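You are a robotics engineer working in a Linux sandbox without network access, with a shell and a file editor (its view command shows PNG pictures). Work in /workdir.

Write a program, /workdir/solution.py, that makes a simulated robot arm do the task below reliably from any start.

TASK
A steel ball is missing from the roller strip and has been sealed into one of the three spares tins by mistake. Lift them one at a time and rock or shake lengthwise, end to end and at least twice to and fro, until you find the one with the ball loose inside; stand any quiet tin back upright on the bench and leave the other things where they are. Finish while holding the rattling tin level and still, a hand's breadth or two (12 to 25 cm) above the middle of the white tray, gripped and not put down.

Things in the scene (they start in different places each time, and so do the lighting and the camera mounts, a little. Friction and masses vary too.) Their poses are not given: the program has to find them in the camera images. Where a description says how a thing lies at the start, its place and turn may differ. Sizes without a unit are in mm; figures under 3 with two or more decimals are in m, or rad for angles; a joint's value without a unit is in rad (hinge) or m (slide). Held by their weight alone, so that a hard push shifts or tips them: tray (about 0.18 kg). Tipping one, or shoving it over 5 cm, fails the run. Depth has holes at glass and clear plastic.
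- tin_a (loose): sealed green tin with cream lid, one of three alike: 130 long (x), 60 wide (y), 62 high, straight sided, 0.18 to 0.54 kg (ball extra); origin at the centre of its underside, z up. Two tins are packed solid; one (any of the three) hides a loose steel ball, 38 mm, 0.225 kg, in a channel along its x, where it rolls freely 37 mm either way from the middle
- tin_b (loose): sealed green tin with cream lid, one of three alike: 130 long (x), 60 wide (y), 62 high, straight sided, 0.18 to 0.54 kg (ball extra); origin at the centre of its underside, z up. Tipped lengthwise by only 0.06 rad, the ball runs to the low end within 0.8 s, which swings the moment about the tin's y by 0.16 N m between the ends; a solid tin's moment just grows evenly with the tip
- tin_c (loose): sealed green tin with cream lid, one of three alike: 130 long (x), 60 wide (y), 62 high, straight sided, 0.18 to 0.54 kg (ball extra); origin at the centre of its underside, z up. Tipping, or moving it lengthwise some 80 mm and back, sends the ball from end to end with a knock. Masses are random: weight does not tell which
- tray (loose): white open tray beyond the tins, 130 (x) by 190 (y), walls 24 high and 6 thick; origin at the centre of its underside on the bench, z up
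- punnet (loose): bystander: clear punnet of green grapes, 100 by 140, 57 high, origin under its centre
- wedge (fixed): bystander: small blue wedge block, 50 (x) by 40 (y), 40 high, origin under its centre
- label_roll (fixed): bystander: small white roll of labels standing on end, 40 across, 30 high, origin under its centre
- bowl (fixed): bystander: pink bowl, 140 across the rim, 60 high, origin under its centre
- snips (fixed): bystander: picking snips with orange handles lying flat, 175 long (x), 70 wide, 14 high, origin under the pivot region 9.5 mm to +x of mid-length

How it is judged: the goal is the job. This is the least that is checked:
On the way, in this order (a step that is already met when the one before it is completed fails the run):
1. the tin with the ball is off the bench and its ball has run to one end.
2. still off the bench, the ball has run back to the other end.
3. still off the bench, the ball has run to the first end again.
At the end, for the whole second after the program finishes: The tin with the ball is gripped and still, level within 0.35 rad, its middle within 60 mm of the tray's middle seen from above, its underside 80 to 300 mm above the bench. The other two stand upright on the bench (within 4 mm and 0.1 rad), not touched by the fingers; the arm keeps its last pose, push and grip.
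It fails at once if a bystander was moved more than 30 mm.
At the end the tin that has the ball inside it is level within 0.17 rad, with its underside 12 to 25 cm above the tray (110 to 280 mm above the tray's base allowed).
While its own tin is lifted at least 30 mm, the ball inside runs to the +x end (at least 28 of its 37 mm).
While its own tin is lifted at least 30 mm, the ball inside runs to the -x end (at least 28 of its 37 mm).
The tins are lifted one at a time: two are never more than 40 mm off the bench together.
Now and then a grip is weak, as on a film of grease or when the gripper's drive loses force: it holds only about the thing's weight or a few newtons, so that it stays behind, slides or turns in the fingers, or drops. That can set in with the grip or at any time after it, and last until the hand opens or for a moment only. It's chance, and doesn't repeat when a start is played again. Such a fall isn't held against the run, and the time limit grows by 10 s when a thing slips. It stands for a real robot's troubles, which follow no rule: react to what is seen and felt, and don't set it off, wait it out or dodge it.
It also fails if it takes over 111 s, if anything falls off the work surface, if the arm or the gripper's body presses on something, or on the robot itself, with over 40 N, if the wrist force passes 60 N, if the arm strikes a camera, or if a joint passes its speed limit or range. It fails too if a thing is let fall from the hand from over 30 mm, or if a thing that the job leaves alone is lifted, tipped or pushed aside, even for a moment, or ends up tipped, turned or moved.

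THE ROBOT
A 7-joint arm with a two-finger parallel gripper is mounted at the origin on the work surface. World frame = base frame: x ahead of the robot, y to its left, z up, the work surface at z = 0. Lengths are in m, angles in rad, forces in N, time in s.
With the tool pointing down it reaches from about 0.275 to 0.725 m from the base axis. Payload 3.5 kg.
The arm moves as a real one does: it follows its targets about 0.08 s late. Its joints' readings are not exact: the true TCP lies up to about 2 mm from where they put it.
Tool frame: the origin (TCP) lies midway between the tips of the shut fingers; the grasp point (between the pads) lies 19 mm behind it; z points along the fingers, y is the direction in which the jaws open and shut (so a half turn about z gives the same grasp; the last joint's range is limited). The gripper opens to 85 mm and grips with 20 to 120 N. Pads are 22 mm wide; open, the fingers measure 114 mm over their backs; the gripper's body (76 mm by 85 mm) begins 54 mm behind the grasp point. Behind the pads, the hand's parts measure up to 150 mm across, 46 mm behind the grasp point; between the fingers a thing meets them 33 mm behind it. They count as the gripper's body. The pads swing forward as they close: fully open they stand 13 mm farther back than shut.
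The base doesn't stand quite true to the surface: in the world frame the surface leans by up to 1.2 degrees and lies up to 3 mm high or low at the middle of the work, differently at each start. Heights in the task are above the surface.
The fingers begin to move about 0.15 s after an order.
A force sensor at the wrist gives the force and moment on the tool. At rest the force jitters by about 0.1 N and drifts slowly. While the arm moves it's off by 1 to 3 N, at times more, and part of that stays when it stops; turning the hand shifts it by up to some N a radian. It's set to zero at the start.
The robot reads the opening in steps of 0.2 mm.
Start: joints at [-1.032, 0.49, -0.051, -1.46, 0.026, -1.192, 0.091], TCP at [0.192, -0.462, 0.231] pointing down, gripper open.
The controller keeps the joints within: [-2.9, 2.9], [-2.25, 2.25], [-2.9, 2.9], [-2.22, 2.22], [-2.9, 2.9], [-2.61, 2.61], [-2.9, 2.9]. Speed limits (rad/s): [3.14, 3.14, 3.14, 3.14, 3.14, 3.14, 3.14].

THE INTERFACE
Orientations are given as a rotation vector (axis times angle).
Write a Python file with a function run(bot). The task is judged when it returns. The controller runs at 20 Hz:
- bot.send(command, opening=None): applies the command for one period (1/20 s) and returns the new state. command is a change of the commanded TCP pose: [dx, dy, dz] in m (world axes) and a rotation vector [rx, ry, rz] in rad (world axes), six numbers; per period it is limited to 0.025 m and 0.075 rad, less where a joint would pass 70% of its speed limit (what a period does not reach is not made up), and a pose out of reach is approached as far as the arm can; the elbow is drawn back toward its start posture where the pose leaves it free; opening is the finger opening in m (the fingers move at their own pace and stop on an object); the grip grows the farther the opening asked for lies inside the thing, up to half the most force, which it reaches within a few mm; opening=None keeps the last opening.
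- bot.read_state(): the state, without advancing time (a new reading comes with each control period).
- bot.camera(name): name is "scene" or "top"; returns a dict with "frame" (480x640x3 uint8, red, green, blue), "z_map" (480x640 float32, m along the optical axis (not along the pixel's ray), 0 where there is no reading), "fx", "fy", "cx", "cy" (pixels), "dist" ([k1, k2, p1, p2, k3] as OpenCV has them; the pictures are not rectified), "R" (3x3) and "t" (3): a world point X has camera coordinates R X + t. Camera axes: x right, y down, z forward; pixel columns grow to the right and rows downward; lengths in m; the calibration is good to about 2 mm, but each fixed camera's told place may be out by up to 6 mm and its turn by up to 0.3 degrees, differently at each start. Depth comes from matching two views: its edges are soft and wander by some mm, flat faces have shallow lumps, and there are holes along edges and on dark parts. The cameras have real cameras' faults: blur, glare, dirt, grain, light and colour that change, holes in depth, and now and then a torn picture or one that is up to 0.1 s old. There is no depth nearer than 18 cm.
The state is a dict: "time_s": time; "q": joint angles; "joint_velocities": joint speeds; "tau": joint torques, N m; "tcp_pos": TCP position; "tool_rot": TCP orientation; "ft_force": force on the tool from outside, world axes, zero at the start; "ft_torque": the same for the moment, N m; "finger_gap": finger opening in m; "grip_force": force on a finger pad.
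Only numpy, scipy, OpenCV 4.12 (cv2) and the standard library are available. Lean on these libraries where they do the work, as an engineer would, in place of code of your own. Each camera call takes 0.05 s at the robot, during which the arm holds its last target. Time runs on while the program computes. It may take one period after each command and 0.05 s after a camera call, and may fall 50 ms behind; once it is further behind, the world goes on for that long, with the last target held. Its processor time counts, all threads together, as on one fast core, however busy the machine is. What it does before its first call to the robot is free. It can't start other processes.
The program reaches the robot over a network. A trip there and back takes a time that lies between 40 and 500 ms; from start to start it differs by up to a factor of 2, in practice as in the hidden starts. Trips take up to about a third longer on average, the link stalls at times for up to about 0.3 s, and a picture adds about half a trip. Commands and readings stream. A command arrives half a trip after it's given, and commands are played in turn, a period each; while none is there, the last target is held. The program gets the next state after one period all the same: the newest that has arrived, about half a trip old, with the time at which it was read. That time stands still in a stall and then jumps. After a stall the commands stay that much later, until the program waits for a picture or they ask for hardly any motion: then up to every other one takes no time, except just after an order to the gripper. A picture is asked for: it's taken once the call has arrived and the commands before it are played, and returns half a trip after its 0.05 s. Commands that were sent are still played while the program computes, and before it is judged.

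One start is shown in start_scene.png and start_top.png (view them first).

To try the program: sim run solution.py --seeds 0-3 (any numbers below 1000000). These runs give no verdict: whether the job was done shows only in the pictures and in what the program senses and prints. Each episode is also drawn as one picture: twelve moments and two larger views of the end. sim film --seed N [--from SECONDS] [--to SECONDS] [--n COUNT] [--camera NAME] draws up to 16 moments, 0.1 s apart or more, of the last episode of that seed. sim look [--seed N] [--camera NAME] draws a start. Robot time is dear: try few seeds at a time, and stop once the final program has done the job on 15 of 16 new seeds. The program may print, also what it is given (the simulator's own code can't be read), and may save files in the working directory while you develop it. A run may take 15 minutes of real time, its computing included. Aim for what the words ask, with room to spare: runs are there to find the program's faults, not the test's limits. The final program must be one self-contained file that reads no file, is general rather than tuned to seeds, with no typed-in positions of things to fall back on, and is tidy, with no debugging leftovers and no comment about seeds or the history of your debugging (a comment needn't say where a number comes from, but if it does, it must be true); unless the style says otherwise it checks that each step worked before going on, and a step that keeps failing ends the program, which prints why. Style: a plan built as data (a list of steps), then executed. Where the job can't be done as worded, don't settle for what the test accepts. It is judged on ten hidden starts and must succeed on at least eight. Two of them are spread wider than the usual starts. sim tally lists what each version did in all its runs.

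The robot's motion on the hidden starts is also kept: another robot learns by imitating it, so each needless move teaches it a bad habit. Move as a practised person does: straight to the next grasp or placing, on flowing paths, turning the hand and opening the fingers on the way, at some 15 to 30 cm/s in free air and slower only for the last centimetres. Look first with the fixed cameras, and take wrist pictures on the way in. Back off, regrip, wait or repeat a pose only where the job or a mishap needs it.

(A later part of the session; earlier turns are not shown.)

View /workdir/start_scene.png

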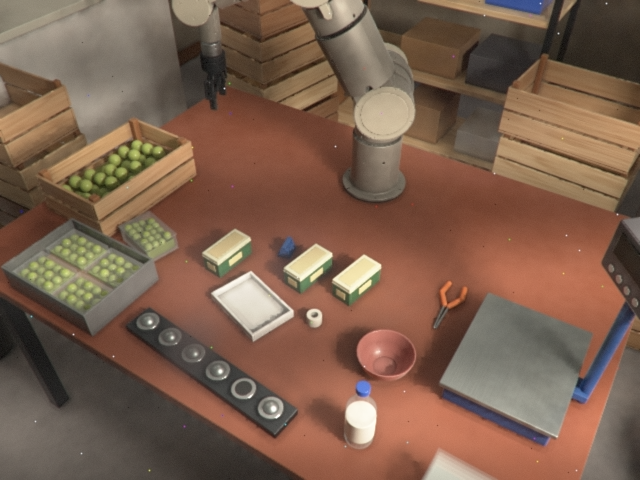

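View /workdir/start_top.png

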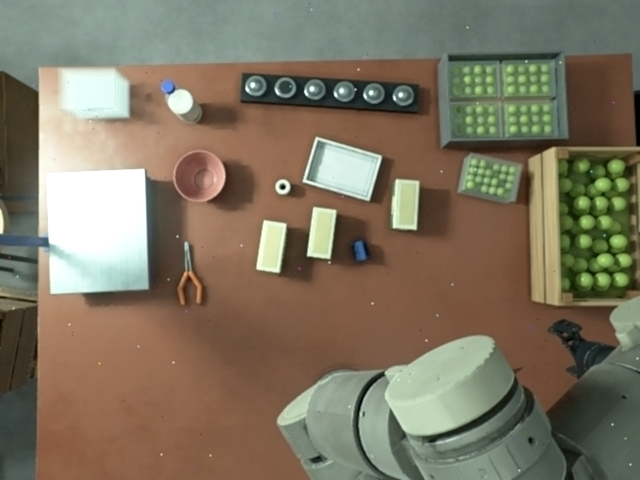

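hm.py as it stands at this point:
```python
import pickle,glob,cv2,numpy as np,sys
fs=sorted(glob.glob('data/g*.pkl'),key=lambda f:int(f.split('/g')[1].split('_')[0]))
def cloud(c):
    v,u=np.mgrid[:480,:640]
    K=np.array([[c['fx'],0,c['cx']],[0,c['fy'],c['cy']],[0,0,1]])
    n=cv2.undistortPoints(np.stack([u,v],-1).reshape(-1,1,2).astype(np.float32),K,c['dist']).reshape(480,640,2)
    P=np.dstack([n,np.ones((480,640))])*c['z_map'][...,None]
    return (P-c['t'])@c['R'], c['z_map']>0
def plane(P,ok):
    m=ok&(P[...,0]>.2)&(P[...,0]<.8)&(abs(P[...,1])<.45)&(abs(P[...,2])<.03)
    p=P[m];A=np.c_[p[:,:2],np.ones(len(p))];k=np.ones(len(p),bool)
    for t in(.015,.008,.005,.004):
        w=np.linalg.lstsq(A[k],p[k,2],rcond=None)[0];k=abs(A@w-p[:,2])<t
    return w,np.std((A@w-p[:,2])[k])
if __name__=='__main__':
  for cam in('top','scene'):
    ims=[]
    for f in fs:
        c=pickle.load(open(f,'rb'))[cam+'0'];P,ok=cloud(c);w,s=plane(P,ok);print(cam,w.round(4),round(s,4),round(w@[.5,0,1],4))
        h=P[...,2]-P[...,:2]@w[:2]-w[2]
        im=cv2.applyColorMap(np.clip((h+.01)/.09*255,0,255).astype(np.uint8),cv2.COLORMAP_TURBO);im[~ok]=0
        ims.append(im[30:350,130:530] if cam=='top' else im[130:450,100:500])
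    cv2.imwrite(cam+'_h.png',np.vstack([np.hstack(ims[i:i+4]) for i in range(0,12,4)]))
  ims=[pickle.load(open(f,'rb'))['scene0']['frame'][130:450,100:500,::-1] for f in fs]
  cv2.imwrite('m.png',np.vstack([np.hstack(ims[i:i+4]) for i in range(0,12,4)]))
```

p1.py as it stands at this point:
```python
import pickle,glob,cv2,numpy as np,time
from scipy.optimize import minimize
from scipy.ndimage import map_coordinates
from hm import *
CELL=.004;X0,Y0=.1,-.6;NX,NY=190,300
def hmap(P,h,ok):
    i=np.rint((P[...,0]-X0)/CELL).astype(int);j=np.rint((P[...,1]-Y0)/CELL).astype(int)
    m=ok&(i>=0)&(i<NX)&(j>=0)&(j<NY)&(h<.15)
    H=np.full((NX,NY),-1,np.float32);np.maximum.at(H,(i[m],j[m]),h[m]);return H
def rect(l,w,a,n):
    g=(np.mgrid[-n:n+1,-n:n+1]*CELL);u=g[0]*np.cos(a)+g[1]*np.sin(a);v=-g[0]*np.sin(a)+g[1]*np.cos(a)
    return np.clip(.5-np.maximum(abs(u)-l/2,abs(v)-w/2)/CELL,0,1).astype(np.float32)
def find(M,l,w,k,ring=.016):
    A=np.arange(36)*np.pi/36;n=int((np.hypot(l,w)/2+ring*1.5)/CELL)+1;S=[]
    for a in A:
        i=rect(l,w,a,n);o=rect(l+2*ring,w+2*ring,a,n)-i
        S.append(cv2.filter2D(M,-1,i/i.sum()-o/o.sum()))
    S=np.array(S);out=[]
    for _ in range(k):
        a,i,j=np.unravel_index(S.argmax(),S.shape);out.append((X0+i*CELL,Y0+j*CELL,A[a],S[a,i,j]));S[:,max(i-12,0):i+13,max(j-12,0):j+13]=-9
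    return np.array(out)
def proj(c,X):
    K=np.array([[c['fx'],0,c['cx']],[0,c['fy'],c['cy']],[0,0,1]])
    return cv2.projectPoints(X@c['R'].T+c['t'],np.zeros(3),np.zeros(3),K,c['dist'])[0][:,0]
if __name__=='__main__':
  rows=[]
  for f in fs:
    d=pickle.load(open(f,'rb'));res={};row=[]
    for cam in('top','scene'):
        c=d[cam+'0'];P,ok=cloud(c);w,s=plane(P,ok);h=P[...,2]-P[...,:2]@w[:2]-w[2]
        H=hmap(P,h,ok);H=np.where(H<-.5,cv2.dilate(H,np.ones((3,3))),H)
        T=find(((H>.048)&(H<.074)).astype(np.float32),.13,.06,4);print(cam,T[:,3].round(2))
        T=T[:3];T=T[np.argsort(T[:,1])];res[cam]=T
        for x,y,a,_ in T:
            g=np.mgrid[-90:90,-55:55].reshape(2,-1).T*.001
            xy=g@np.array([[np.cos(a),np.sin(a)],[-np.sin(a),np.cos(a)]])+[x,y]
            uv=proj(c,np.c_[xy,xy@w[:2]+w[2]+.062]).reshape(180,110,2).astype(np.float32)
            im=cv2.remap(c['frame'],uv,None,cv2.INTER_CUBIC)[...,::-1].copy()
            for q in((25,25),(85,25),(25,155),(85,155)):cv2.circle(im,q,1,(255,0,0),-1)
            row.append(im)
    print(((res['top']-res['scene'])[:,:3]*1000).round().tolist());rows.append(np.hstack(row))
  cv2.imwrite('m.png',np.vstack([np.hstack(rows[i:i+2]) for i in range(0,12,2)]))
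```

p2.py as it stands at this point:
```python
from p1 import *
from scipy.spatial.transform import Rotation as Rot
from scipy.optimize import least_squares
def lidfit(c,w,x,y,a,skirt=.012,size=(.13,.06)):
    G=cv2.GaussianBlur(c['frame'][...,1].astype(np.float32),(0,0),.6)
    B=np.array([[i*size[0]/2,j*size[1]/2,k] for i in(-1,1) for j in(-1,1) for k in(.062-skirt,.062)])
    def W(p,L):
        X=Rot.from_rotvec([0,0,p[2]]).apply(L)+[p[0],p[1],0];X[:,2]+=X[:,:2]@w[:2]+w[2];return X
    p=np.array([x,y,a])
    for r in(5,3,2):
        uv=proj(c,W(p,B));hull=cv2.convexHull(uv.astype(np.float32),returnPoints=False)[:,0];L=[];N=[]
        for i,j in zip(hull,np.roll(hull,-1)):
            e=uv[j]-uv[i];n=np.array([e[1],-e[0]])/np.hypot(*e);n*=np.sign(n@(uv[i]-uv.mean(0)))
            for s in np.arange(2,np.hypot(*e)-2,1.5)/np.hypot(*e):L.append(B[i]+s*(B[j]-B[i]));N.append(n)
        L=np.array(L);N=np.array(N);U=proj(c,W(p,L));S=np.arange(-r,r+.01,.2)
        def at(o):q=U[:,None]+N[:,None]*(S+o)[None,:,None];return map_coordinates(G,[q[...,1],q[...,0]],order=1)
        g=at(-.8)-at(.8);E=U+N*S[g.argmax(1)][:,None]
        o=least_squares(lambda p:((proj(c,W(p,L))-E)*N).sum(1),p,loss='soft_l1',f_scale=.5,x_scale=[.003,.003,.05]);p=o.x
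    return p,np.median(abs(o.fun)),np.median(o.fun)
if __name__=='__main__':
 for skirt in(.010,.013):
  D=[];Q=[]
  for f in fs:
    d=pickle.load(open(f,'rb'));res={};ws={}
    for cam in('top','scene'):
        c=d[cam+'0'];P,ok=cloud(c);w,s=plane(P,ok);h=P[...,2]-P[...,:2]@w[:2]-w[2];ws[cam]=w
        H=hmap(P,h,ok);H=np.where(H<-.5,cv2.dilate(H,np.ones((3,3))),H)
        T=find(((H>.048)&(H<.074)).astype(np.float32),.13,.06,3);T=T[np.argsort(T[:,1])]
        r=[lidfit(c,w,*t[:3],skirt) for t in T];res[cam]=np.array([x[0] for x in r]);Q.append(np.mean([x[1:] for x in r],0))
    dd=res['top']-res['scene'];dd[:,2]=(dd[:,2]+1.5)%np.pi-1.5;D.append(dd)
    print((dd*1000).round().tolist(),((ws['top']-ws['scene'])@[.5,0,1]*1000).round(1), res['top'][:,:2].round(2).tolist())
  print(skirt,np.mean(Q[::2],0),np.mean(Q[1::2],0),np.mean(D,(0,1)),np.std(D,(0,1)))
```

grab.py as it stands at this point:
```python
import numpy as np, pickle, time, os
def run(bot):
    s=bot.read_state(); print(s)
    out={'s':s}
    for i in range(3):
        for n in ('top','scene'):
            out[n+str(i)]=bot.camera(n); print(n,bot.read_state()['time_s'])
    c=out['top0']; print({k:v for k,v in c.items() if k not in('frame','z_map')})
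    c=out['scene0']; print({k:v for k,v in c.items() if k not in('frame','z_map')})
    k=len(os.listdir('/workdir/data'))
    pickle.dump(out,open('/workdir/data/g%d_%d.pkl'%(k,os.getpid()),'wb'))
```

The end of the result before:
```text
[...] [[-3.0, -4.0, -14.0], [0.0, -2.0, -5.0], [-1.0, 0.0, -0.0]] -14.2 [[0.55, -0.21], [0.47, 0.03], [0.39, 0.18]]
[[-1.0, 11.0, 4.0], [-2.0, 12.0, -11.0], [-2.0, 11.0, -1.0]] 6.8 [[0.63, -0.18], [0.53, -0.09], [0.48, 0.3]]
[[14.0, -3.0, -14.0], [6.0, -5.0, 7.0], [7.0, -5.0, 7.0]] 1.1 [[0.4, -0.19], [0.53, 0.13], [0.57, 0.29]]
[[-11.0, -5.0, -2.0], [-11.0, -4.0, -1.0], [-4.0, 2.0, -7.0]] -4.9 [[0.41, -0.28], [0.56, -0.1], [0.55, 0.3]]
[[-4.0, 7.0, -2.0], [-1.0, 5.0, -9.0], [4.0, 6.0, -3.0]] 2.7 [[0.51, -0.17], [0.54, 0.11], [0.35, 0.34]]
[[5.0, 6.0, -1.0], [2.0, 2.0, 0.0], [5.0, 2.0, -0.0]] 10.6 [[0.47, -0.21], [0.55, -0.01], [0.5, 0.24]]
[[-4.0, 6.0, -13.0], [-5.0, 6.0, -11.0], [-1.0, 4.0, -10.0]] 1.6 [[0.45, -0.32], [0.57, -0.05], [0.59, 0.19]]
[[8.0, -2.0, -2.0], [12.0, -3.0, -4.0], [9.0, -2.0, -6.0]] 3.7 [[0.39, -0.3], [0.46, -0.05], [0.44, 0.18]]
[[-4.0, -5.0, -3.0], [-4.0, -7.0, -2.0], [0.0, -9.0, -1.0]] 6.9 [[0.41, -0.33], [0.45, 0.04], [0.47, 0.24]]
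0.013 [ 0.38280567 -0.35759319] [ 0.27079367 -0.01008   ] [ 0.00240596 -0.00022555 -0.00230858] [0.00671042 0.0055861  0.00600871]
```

```bash
cd /workdir; python3 - <<'E'
import re
hm=open('hm.py').read().split("if __name__")[0].replace("fs=sorted","#")
p1=open('p1.py').read().split("if __name__")[0].replace("from hm import *","")
p2=open('p2.py').read().split("if __name__")[0].replace("from p1 import *","").replace("skirt=.012","skirt=.013")
open('probe.py','w').write(hm+p1+p2+'''
def run(bot):
    res={};ws={}
    for cam in('top','scene'):
        c=bot.camera(cam);P,ok=cloud(c);w,s=plane(P,ok);h=P[...,2]-P[...,:2]@w[:2]-w[2];ws[cam]=w
        if cam=='top':
            H=hmap(P,h,ok);H=np.where(H<-.5,cv2.dilate(H,np.ones((3,3))),H)
            T=find(((H>.048)&(H<.074)).astype(np.float32),.13,.06,3);T=T[np.argsort(T[:,1])]
        res[cam]=np.array([lidfit(c,w,*t[:3])[0] for t in T])
    T=.6*res['top']+.4*res['scene'];w=.6*ws['top']+.4*ws['scene'];w[2]-=.6*(w@[.5,0,1])
    s=bot.read_state();print(s['time_s'],T,w)
    C={'p':s['tcp_pos'].copy(),'R':Rot.from_rotvec(s['tool_rot'])};log=[];pics=[]
    def to(p,R,op=None,tag=''):
        s=bot.send(np.r_[p-C['p'],(R*C['R'].inv()).as_rotvec()],op);C['p']=p.copy();C['R']=R;log.append(dict(s,cp=p.copy(),cR=R.as_rotvec(),tag=tag,op=op));return s
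    def mv(p,R,T,op=None,tag=''):
        p0,R0=C['p'],C['R'];r=(R*R0.inv()).as_rotvec();n=int(T*20)
        for i in range(1,n+1):
            u=.5-.5*np.cos(np.pi*i/n);to(p0+u*(p-p0),Rot.from_rotvec(u*r)*R0,op,tag)
    for k,(x,y,a) in enumerate(T):
        a=(a+np.pi/2)%np.pi-np.pi/2
        R=Rot.from_euler('z',a)*Rot.from_euler('x',np.pi);g=np.array([x,y,w@[x,y,1]+.024])
        mv(g+[0,0,.09],R,2.5,.085,'go');mv(g,R,1,None,'down');mv(g,R,.5,None,'w')
        mv(g,R,1.2,.04,'close');up=g+[0,0,.065];mv(up,R,.8,None,'lift')
        n=[32,28,36][k]
        for i in range(1,int(2.5*n)+1):
            to(up,R*Rot.from_rotvec([0,.18*np.sin(2*np.pi*i/n),0]),None,'rock%d'%k)
        mv(up,R,.8,None,'w')
        pics.append((bot.camera('top'),bot.camera('scene'),bot.read_state()))
        mv(g+[0,0,.005],R,.8,None,'lower')
        for z in np.arange(.005,-.004,-.0005):
            for _ in range(4):s=to(g+[0,0,z],R,None,'press')
            if s['ft_force'][2]>10:break
        mv(C['p'],R,.3,None,'press')
        for op in np.arange(.054,.064,.001):mv(C['p'],R,.4,op,'ease')
        mv(C['p'],R,.6,.085,'open');mv(g+[0,0,.09],R,.8,None,'up')
    pickle.dump((log,pics,T,w,res,ws),open('/workdir/data/p%d.pkl'%os.getpid(),'wb'))
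import os
''')
E
sim run probe.py --seeds 0-1; ls data/p* pics
```

```text
seed 0: stopped at 12.73 s: the force at the wrist passed 60 N (12.73 s, 0.23 s of it while the program computed)
  peaks (forces smoothed over 0.04 s; joint_speed as a share of its limit): {'wrist_N': 65.59, 'joint_speed': 0.34}
  printed:
    0.675 [[ 0.49852478 -0.28345639 -0.03617624]
     [ 0.57457159 -0.00435551  2.42403366]
     [ 0.5543716   0.35687328  0.70896205]] [-0.00035361  0.01394692  0.00253702]
seed 1: ran (62.24 s, 0.17 s of it while the program computed)
  peaks (forces smoothed over 0.04 s; joint_speed as a share of its limit): {'wrist_N': 18.75, 'joint_speed': 0.44}
  printed:
    0.5833 [[ 0.62817498 -0.18685929 -0.03765822]
     [ 0.52677426 -0.09154589  0.26605108]
     [ 0.48389434  0.29446992  0.13425943]] [-0.01515833  0.00316514  0.00478122]
seed 0 drawn, picture: /workdir/pics/film_14_0.png
seed 1 drawn, picture: /workdir/pics/film_14_1.png
2 run
data/p4623.pkl

pics:
film_14_0.png
film_14_1.png
```

View /workdir/pics/film_14_0.png

```bash
cd /workdir; cat > plot.py <<'E'
import cv2,numpy as np
def plot(t,rows,fn,W=1700,Hh=170):
    ims=[]
    for name,Y in rows:
        Y=np.array(Y,float).reshape(len(t),-1);im=np.full((Hh,W,3),255,np.uint8);lo,hi=Y.min(),Y.max()+1e-9
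        for s in range(int(t[0]),int(t[-1])+1):
            x=int((s-t[0])/(t[-1]-t[0])*W);cv2.line(im,(x,0),(x,Hh),(230,230,230))
            if s%2==0:cv2.putText(im,str(s),(x,Hh-3),0,.35,(90,90,90))
        y0=int(Hh-8-(0-lo)/(hi-lo)*(Hh-16));cv2.line(im,(0,y0),(W,y0),(200,200,200))
        for y,col in zip(Y.T,[(0,0,220),(0,150,0),(220,0,0),(0,0,0)]):
            cv2.polylines(im,[np.c_[(t-t[0])/(t[-1]-t[0])*W,Hh-8-(y-lo)/(hi-lo)*(Hh-16)].astype(np.int32)],False,col,1,cv2.LINE_AA)
        cv2.putText(im,'%s [%.3f %.3f]'%(name,lo,hi),(5,14),0,.5,(0,0,0));im[-1]=0;ims.append(im)
    cv2.imwrite(fn,np.vstack(ims))
E
cat > a1.py <<'E'
import pickle,glob,numpy as np
from plot import plot
from scipy.spatial.transform import Rotation as Rot
log,pics,T,w,res,ws=pickle.load(open(glob.glob('data/p*.pkl')[0],'rb'))
g=lambda k:np.array([l[k] for l in log]);t=g('time_s');R=Rot.from_rotvec(g('tool_rot'))
plot(t,[('perr',np.clip(g('tcp_pos')-g('cp'),-.006,.006)),('z',g('tcp_pos')[:,2]),('F',g('ft_force')),('Mtool',R.inv().apply(g('ft_torque'))),('tilt',R.as_matrix()[:,2,:2]),('gap',g('finger_gap')),('grip',g('grip_force'))],'m.png')
for l in log[:330]:
    if l['tag'] in('press','ease','close'):print(l['tag'],round(l['time_s'],2),l['op'],(l['cp'][2]*1000).round(1),(l['tcp_pos'][2]*1000).round(1),l['ft_force'].round(1),round(l['finger_gap'],4),round(l['grip_force'],1))
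E
python3 a1.py
```

View /workdir/m.png

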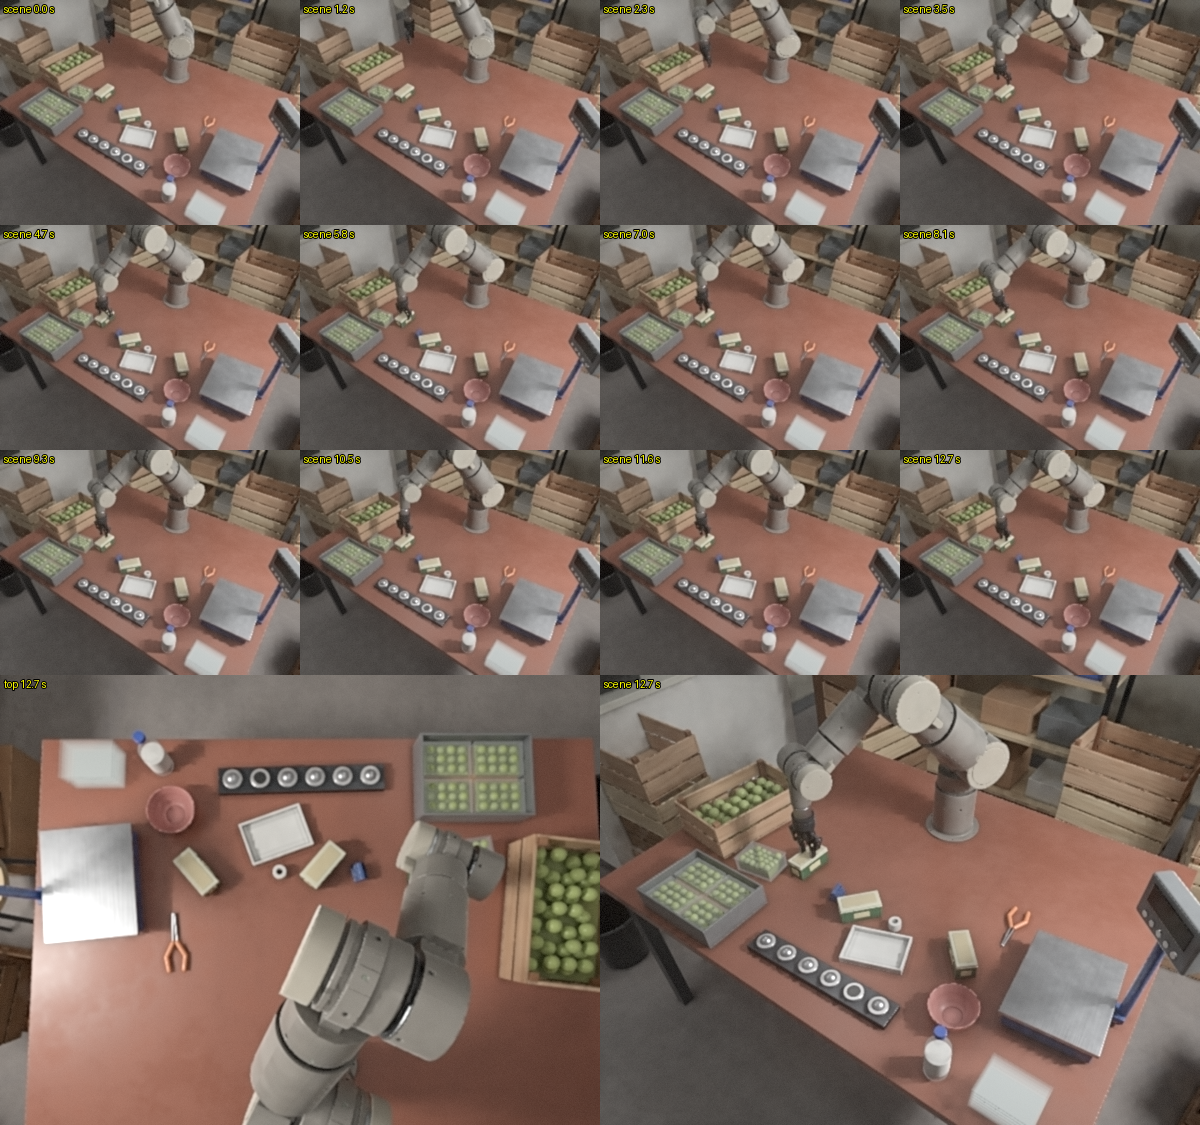

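```text
close 4.65 0.04 18.7 19.1 [0.7 1.3 0.1] 0.0851 0.0
close 4.69 0.04 18.7 18.9 [ 0.6  1.4 -0.2] 0.0851 0.0
close 4.74 0.04 18.7 18.9 [ 0.7  1.5 -0. ] 0.0851 0.0
close 4.8 0.04 18.7 18.9 [0.6 1.7 0.1] 0.0851 0.0
close 4.84 0.04 18.7 18.9 [ 0.6  1.6 -0. ] 0.0851 0.0
close 4.89 0.04 18.7 18.9 [ 0.6  1.6 -0.4] 0.0844 0.0
close 4.95 0.04 18.7 18.9 [0.5 1.4 0. ] 0.0772 0.0
close 4.99 0.04 18.7 18.9 [0.4 1.4 0.1] 0.0717 0.0
close 5.04 0.04 18.7 19.0 [ 0.1 -0.3  0.7] 0.0645 0.0
close 5.09 0.04 18.7 19.6 [-1.2  2.2 -1. ] 0.0593 66.9
close 5.14 0.04 18.7 19.3 [ 1.3  4.1 19.7] 0.0593 69.4
close 5.19 0.04 18.7 19.4 [0.8 2.2 4.1] 0.0593 67.5
close 5.24 0.04 18.7 19.4 [0.7 2.3 5.4] 0.0593 67.7
close 5.29 0.04 18.7 19.4 [1.3 2.  5.4] 0.0593 67.7
close 5.35 0.04 18.7 19.4 [1.5 2.2 5.6] 0.0593 67.6
close 5.39 0.04 18.7 19.4 [1.4 2.2 5.7] 0.0593 67.6
close 5.44 0.04 18.7 19.4 [1.5 2.2 5.9] 0.0593 67.6
close 5.48 0.04 18.7 19.4 [1.4 2.3 5.6] 0.0593 67.6
close 5.54 0.04 18.7 19.4 [1.5 2.3 5.9] 0.0593 67.6
close 5.59 0.04 18.7 19.4 [1.5 2.2 5.8] 0.0593 67.6
close 5.64 0.04 18.7 19.4 [1.5 2.2 5.7] 0.0593 67.6
close 5.68 0.04 18.7 19.4 [1.4 2.1 5.8] 0.0593 67.6
close 5.74 0.04 18.7 19.4 [1.3 2.2 5.8] 0.0593 67.6
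close 5.79 0.04 18.7 19.4 [1.3 2.1 5.7] 0.0593 67.6
press 12.74 None 23.7 29.0 [-0.2  0.7 -3.3] 0.0593 66.9
press 12.79 None 23.7 26.0 [ 0.1  1.2 -4. ] 0.0593 66.9
press 12.84 None 23.7 24.0 [ 0.8  1.8 -4.2] 0.0593 66.9
press 12.9 None 23.7 23.2 [ 0.9  1.8 -4.3] 0.0593 66.9
press 12.95 None 23.2 23.6 [ 0.7  1.9 -3.2] 0.0593 66.9
press 12.99 None 23.2 23.8 [ 1.1  1.3 -3.1] 0.0593 66.9
press 13.04 None 23.2 23.6 [ 0.4  1.6 -3.4] 0.0593 66.9
press 13.1 None 23.2 23.4 [ 0.3  1.8 -4. ] 0.0593 66.9
press 13.14 None 22.7 23.6 [ 0.6  2.1 -3.2] 0.0593 66.9
press 13.19 None 22.7 23.8 [ 0.8  1.6 -3.5] 0.0593 66.9
press 13.25 None 22.7 23.5 [ 0.6  1.8 -3.8] 0.0593 66.9
press 13.28 None 22.7 23.5 [ 0.6  1.8 -3.9] 0.0593 66.9
press 13.34 None 22.2 23.7 [ 0.8  1.6 -3.8] 0.0593 66.9
press 13.39 None 22.2 23.7 [ 0.7  1.7 -3.7] 0.0593 66.9
press 13.44 None 22.2 23.6 [ 0.2  1.4 -3.9] 0.0593 66.9
press 13.5 None 22.2 23.5 [ 0.5  1.6 -3.4] 0.0593 66.9
press 13.54 None 21.7 23.3 [ 0.5  1.5 -3.4] 0.0593 66.9
press 13.59 None 21.7 22.7 [ 0.4  1.3 -4. ] 0.0593 66.9
press 13.64 None 21.7 22.5 [ 0.5  1.6 -4.1] 0.0593 66.9
press 13.69 None 21.7 22.5 [ 0.7  1.5 -3.8] 0.0593 66.9
press 13.74 None 21.2 22.4 [ 0.9  1.3 -3.4] 0.0593 66.9
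press 13.79 None 21.2 22.1 [ 0.8  1.5 -4. ] 0.0593 66.9
press 13.84 None 21.2 21.9 [ 0.6  1.6 -4.2] 0.0593 66.9
press 13.89 None 21.2 21.9 [ 0.7  1.4 -3.9] 0.0593 66.9
press 13.93 None 20.7 21.9 [ 0.6  1.7 -3.6] 0.0593 66.9
press 13.99 None 20.7 21.5 [ 0.8  1.6 -3.9] 0.0593 66.9
press 14.04 None 20.7 21.3 [ 0.6  1.6 -3.8] 0.0593 66.9
press 14.09 None 20.7 21.4 [ 0.6  1.6 -3.6] 0.0593 66.9
press 14.15 None 20.2 21.2 [ 1.   1.5 -3.6] 0.0593 66.9
press 14.19 None 20.2 21.0 [ 0.9  1.4 -3.3] 0.0593 66.9
press 14.25 None 20.2 20.8 [ 0.5  1.6 -3.7] 0.0593 66.9
press 14.29 None 20.2 20.8 [ 0.7  1.9 -3.6] 0.0593 66.9
press 14.34 None 19.7 20.8 [ 0.5  1.7 -3.4] 0.0593 66.9
press 14.4 None 19.7 20.4 [ 0.5  1.7 -3.7] 0.0593 66.9
press 14.44 None 19.7 20.3 [ 0.3  1.7 -4.2] 0.0593 66.9
press 14.49 None 19.7 20.4 [ 0.6  1.7 -3.6] 0.0593 66.9
press 14.55 None 19.2 20.2 [ 0.7  1.7 -3.6] 0.0593 66.9
press 14.59 None 19.2 19.9 [ 0.5  1.7 -4.1] 0.0593 66.9
press 14.64 None 19.2 19.7 [ 0.5  1.8 -3.8] 0.0593 66.9
press 14.69 None 19.2 19.6 [ 0.6  1.6 -3.9] 0.0593 66.9
press 14.74 None 18.7 19.6 [ 0.5  1.4 -3.4] 0.0593 66.9
press 14.79 None 18.7 19.4 [ 0.2  1.7 -2. ] 0.0593 67.3
press 14.84 None 18.7 19.4 [ 0.5  1.9 -2. ] 0.0593 67.0
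press 14.9 None 18.7 19.4 [ 0.3  2.  -2. ] 0.0593 67.1
press 14.95 None 18.2 19.4 [-0.3  2.   1.3] 0.0593 67.2
press 14.99 None 18.2 19.4 [-0.2  2.6  2.5] 0.0593 67.4
press 15.05 None 18.2 19.4 [-0.4  2.4  2.9] 0.0593 67.6
press 15.1 None 18.2 19.4 [-0.8  2.6  4.7] 0.0593 67.7
press 15.15 None 17.7 19.4 [-1.2  2.5  7.8] 0.0593 68.1
press 15.19 None 17.7 19.4 [-1.3  3.1  9.1] 0.0593 68.3
press 15.24 None 17.7 19.4 [-1.1  2.9  9.2] 0.0593 68.3
press 15.29 None 17.7 19.4 [-1.1  3.   9.2] 0.0593 68.3
press 15.34 None 17.2 19.4 [-1.5  2.8 11.1] 0.0593 68.5
press 15.38 None 17.2 19.4 [-1.6  3.3 13.1] 0.0593 68.7
press 15.45 None 17.2 19.4 [-1.7  3.1 13.1] 0.0593 68.7
press 15.49 None 17.2 19.4 [-1.7  3.4 13.1] 0.0593 68.7
press 15.54 None 17.2 19.4 [-2.2  3.3 15. ] 0.0593 68.9
press 15.59 None 17.2 19.3 [-2.2  3.8 16.6] 0.0593 69.1
press 15.65 None 17.2 19.4 [-2.2  3.7 16.8] 0.0593 69.1
press 15.69 None 17.2 19.4 [-2.1  3.7 16.8] 0.0593 69.1
press 15.74 None 17.2 19.3 [-2.2  3.9 16.8] 0.0593 69.1
press 15.79 None 17.2 19.3 [-2.1  3.7 16.8] 0.0593 69.1
ease 15.84 0.054 17.2 19.4 [-2.1  3.7 16.7] 0.0593 69.1
ease 15.89 0.054 17.2 19.4 [-2.1  3.8 16.5] 0.0593 69.1
ease 15.95 0.054 17.2 19.4 [-2.1  3.7 16.6] 0.0593 69.1
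ease 16.0 0.054 17.2 19.4 [-2.   3.7 16.5] 0.0593 69.1
ease 16.04 0.054 17.2 19.3 [-2.1  3.8 16.4] 0.0593 69.1
ease 16.09 0.054 17.2 19.4 [-2.1  3.7 16.4] 0.0593 69.1
ease 16.14 0.054 17.2 19.4 [-2.   3.8 16.3] 0.0593 69.1
ease 16.2 0.054 17.2 19.4 [-2.1  3.8 16.3] 0.0593 69.1
ease 16.24 0.055 17.2 19.4 [-2.   3.8 16.4] 0.0593 69.1
ease 16.29 0.055 17.2 19.4 [-1.8  3.5 16.2] 0.0593 69.1
ease 16.34 0.055 17.2 19.3 [-1.6  3.5 16.1] 0.0593 69.1
ease 16.38 0.055 17.2 19.3 [-1.5  3.4 16. ] 0.0593 69.1
ease 16.44 0.055 17.2 19.3 [-1.5  3.4 15.9] 0.0593 69.1
ease 16.5 0.055 17.2 19.4 [-1.5  3.5 16. ] 0.0593 69.1
ease 16.55 0.055 17.2 19.3 [-1.7  3.5 15.8] 0.0593 69.1
ease 16.59 0.055 17.2 19.3 [-1.5  3.6 15.9] 0.0593 69.1
ease 16.65 0.056 17.2 19.4 [-1.4  3.6 15.9] 0.0593 69.1
ease 16.69 0.056 17.2 19.4 [-1.4  3.6 16. ] 0.0593 69.1
ease 16.74 0.056 17.2 19.4 [-1.3  3.8 15.9] 0.0593 69.1
ease 16.8 0.056 17.2 19.4 [-1.4  3.7 15.8] 0.0593 69.1
ease 16.84 0.056 17.2 19.4 [-1.4  3.7 15.7] 0.0593 69.1
ease 16.9 0.056 17.2 19.4 [-1.3  3.8 15.8] 0.0593 69.1
ease 16.95 0.056 17.2 19.3 [-1.5  3.7 15.8] 0.0593 69.1
ease 16.99 0.056 17.2 19.4 [-1.3  3.8 15.7] 0.0593 69.1
ease 17.05 0.057 17.2 19.4 [-1.3  3.8 15.8] 0.0593 69.1
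ease 17.08 0.057 17.2 19.3 [-1.3  3.8 15.8] 0.0593 69.1
ease 17.14 0.057 17.2 19.4 [-1.2  3.3 15.5] 0.0593 69.1
ease 17.19 0.057 17.2 19.3 [-1.   3.9 15.5] 0.0593 69.1
ease 17.24 0.057 17.2 19.3 [-0.9  3.4 15.3] 0.0593 69.1
ease 17.29 0.057 17.2 19.4 [-0.9  3.5 15.4] 0.0593 69.1
ease 17.34 0.057 17.2 19.3 [-1.   3.6 15.3] 0.0593 69.1
ease 17.4 0.057 17.2 19.3 [-1.   3.5 15.5] 0.0593 69.1
ease 17.44 0.058 17.2 19.4 [-0.9  3.7 15.5] 0.0593 69.1
ease 17.49 0.058 17.2 19.4 [-0.8  3.5 15.4] 0.0593 69.1
ease 17.54 0.058 17.2 19.3 [-1.   3.7 15.5] 0.0593 69.1
ease 17.59 0.058 17.2 19.4 [-0.9  3.6 15.5] 0.0593 69.1
```

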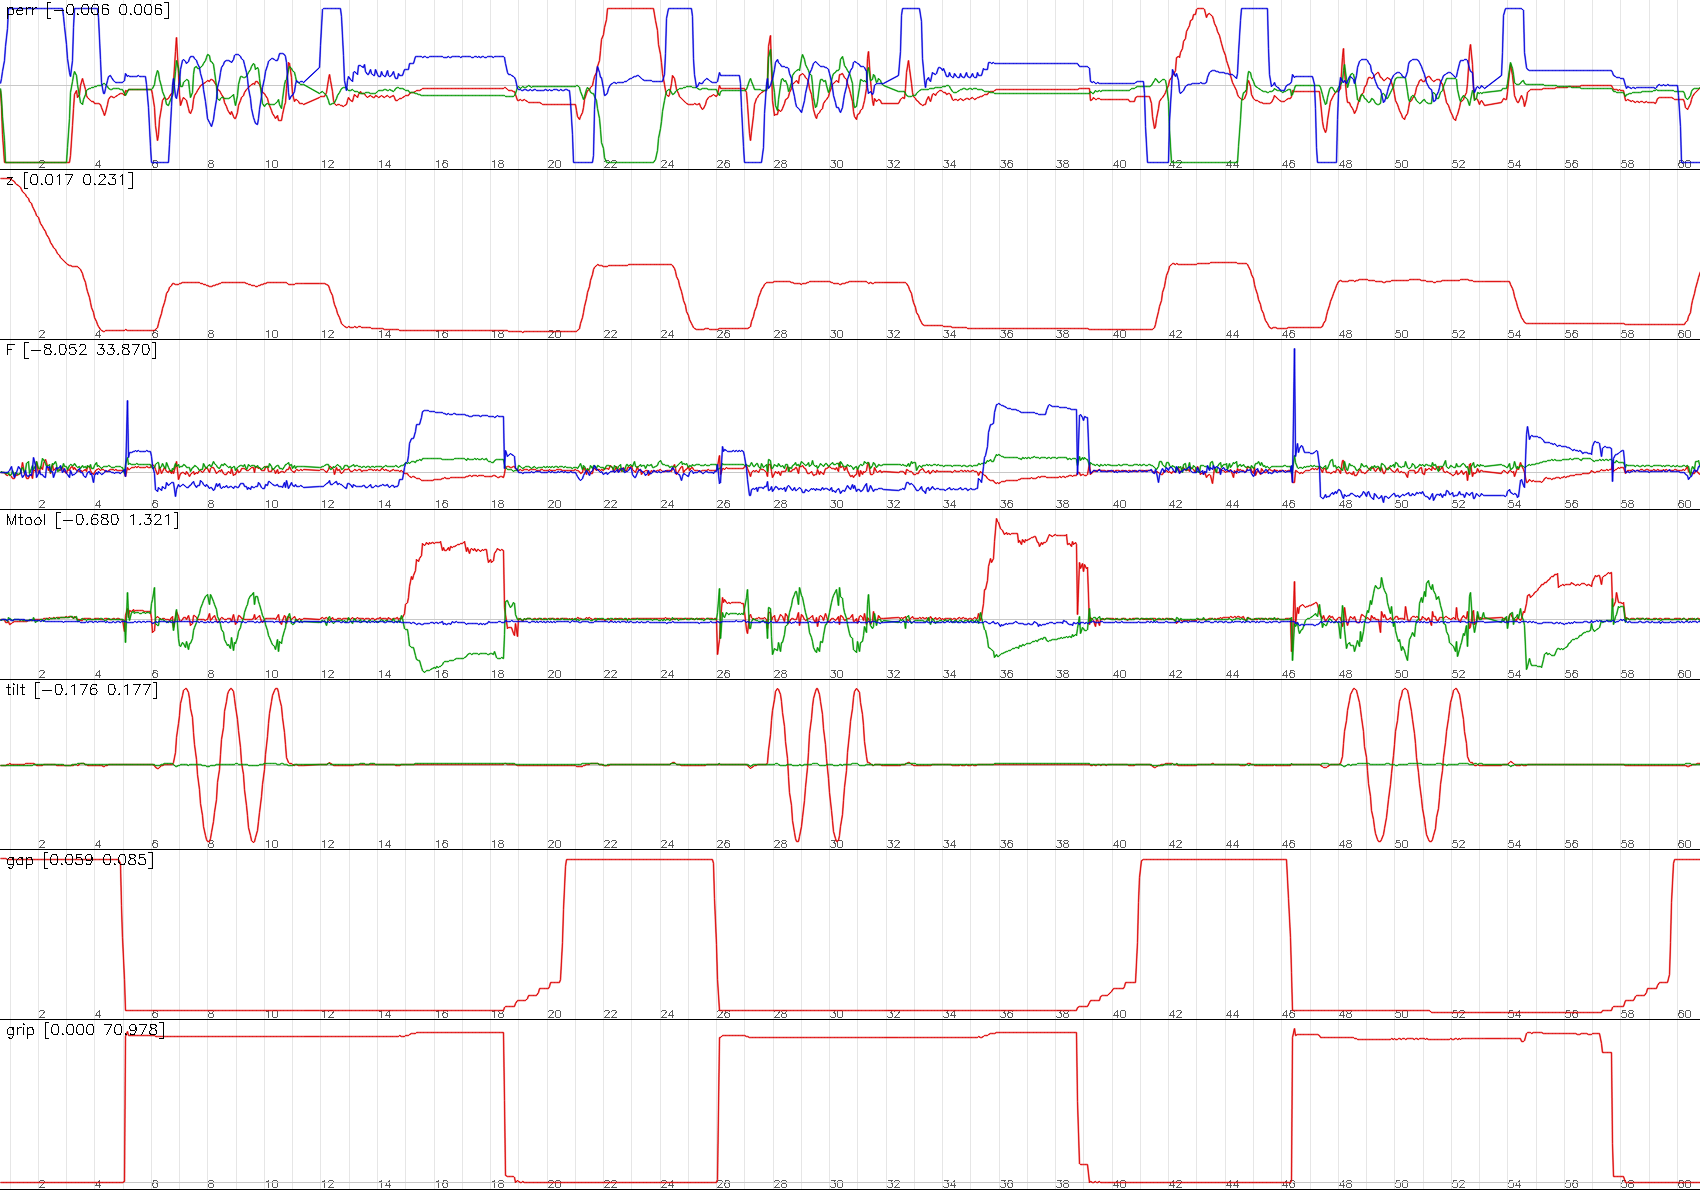

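```bash
cd /workdir; sim film --seed 0 --from 5.5 --to 12.7 --n 12 --camera scene; cat > a2.py <<'E'
exec(open('a1.py').read().split('plot(t')[0])
import cv2
m=np.array([l['tag'].startswith('rock') or l['tag'] in('lift','w','lower') for l in log])
M=R.inv().apply(g('ft_torque'));F=R.inv().apply(g('ft_force'));th=R.as_matrix()[:,2,0]
tt=np.arange(m.sum())*.05
plot(tt,[('My',M[m,1]),('Fx',F[m,0]),('Fz',F[m,2]),('th',th[m]),('My-.2Fx',M[m,1]-.2*F[m,0])],'m.png',Hh=220)
for k in range(3):
    m=g('tag')=='rock%d'%k;tk=t[m];a=th[m];v=np.gradient(a,tk);ac=np.gradient(v,tk)
    for A in(np.c_[np.ones(m.sum()),a,v],np.c_[np.ones(m.sum()),a,v,ac,F[m,0]]):
        c=np.linalg.lstsq(A,M[m,1],rcond=None)[0];print(k,c.round(3),np.std(A@c-M[m,1]).round(3))
from p1 import proj
ims=[]
for tp,sc,s in pics:
    u,v=proj(sc,s['tcp_pos'][None])[0].astype(int);ims.append(cv2.resize(sc['frame'][v-70:v+50,u-60:u+60,::-1],None,fx=4,fy=4,interpolation=cv2.INTER_CUBIC))
cv2.imwrite('m2.png',np.hstack(ims))
for l in log[330:]:
    if l['tag'] in('ease',) and 0<l['grip_force']<66:print(l['op'],l['finger_gap'],l['grip_force'])
E
python3 a2.py
```

View /workdir/m.png

View /workdir/m2.png

```text
picture: /workdir/pics/part_0_0.png
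0 [-0.018 -1.898  0.009] 0.05
0 [-0.036 -1.585 -0.004 -0.003  0.051] 0.037
1 [-0.013 -2.141  0.018] 0.071
1 [-0.089 -1.461  0.021 -0.002  0.073] 0.044
2 [ 0.031 -2.386 -0.003] 0.067
2 [-0.    -2.197 -0.012 -0.022  0.048] 0.06
0.060000000000000005 0.059750000000000004 37.62594223022461
0.060000000000000005 0.059989 2.9433312179753557
0.060000000000000005 0.059989 2.4696352978935465
0.061000000000000006 0.059989 2.4087505938950926
0.061000000000000006 0.059989 2.469028460327536
0.061000000000000006 0.059989 2.4687876919051632
0.061000000000000006 0.059989 2.4336039111949503
0.061000000000000006 0.059989 2.1367153205210343
0.061000000000000006 0.060945 0.5829304223880172
0.061000000000000006 0.060945 0.00010711166737564781
0.062000000000000006 0.060945 0.13444361044093966
0.060000000000000005 0.059750000000000004 37.273884415626526
0.060000000000000005 0.059989 8.445977568626404
0.060000000000000005 0.059989 8.176023960113525
0.061000000000000006 0.059989 7.896550297737122
0.061000000000000006 0.059989 7.960475832223892
0.061000000000000006 0.059989 7.957664430141449
0.061000000000000006 0.059989 8.000018522143364
0.061000000000000006 0.059989 7.965910658240318
0.061000000000000006 0.060945 0.0030848263122607023
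0.062000000000000006 0.060945 0.27229794301092625
0.062000000000000006 0.060945 0.22540998179465532
0.059000000000000004 0.059033 64.02972936630249
0.059000000000000004 0.059272000000000005 59.90117356181145
0.059000000000000004 0.059272000000000005 59.80381965637207
0.060000000000000005 0.059272000000000005 59.81550872325897
0.060000000000000005 0.059272000000000005 59.82463762164116
0.060000000000000005 0.059272000000000005 59.8299041390419
0.060000000000000005 0.059272000000000005 59.829095900058746
0.060000000000000005 0.059272000000000005 59.83591049909592
0.060000000000000005 0.059750000000000004 17.649308033287525
0.060000000000000005 0.059989 2.6920675858855247
0.060000000000000005 0.059989 2.308756336569786
0.061000000000000006 0.059989 2.306699976325035
0.061000000000000006 0.059989 2.5002283975481987
0.061000000000000006 0.059989 2.5853046029806137
0.061000000000000006 0.059989 2.6687126979231834
0.061000000000000006 0.059989 2.694750353693962
0.061000000000000006 0.059989 2.6886559277772903
```

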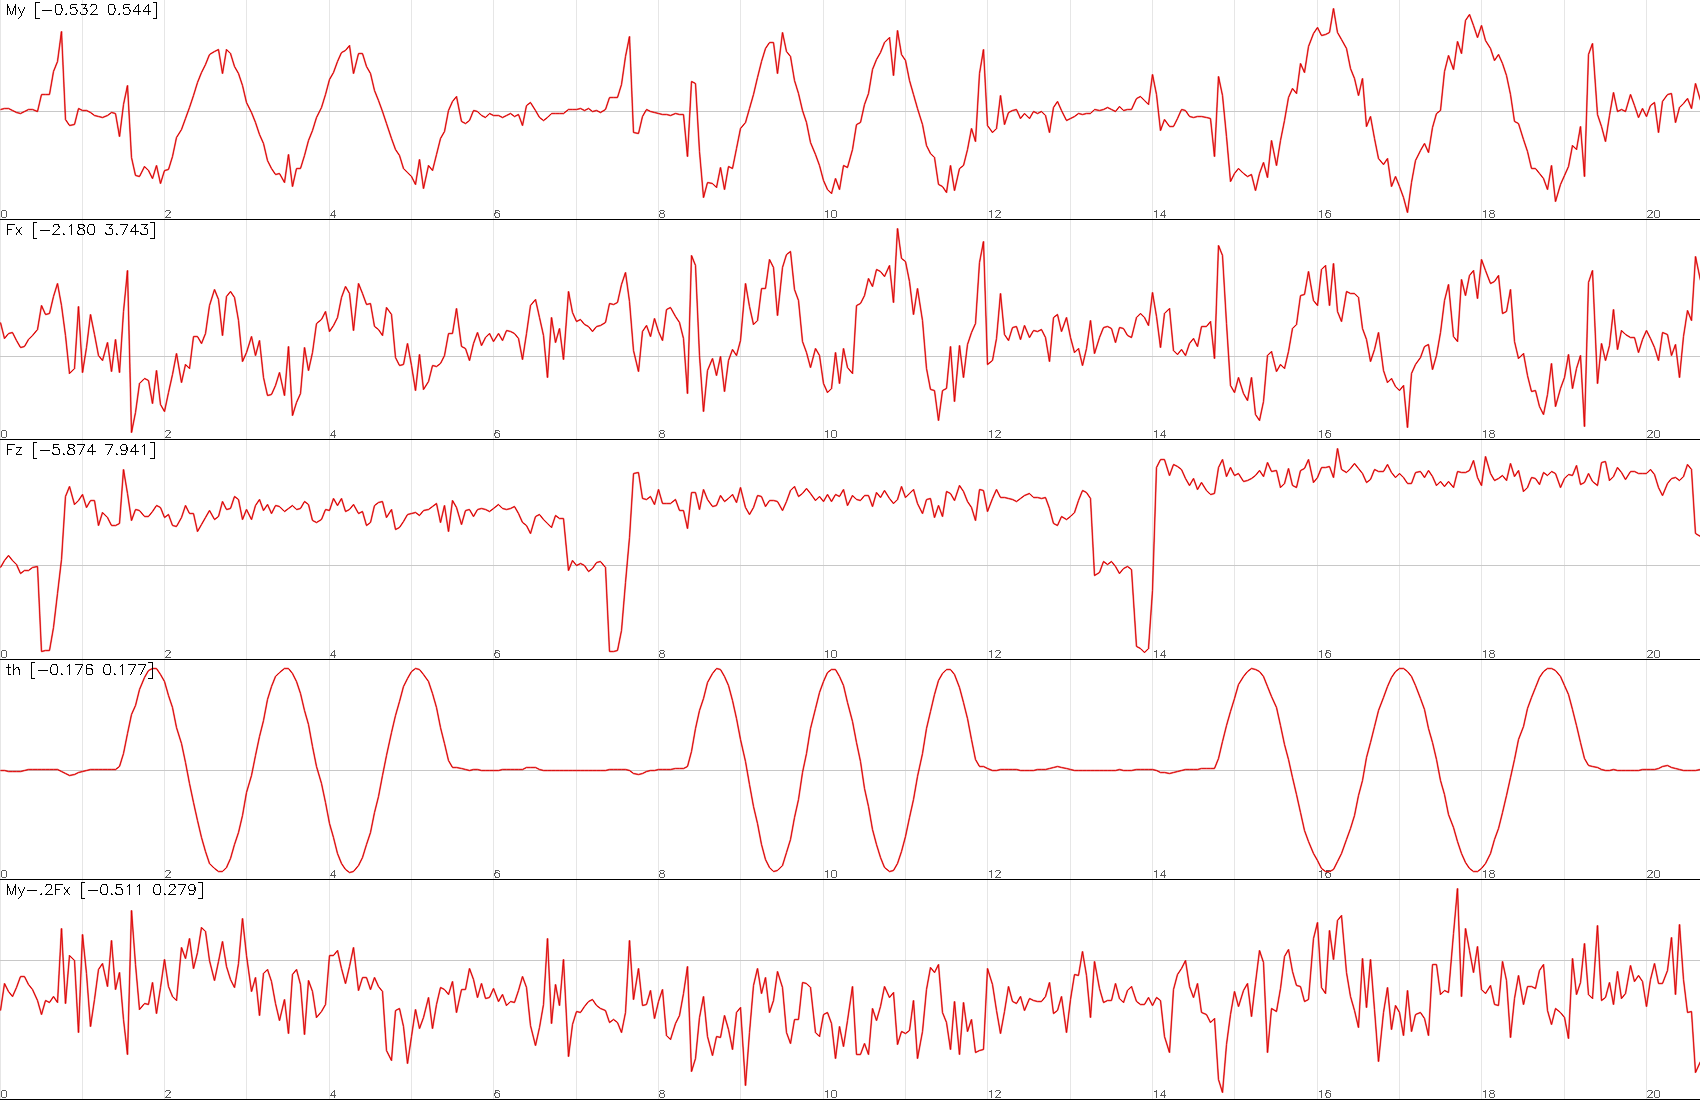

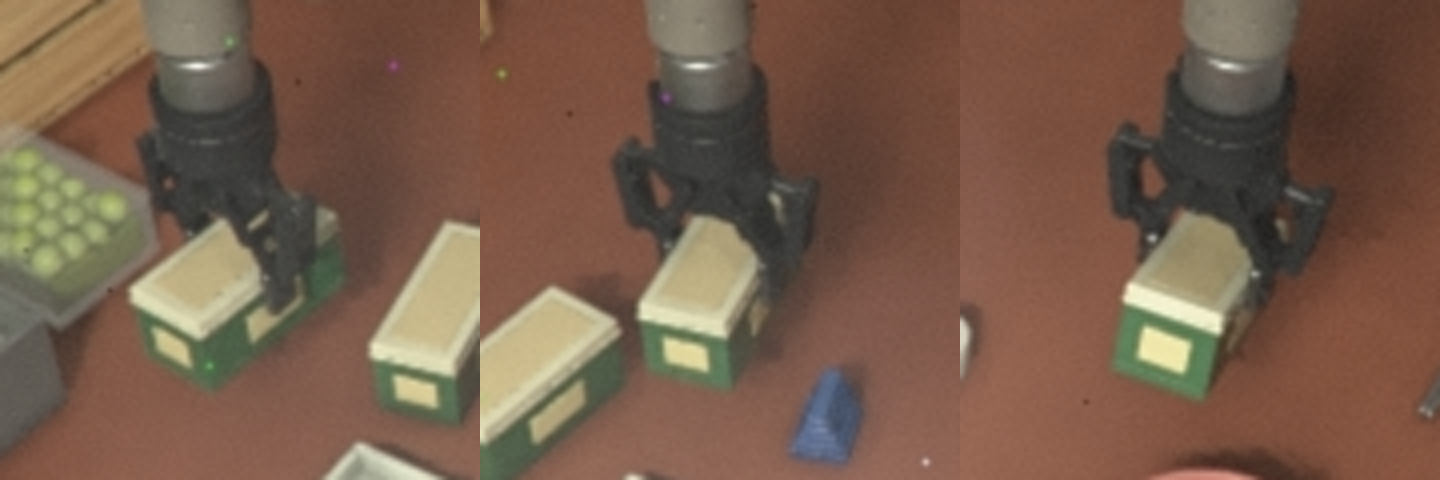

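View /workdir/pics/part_0_0.png

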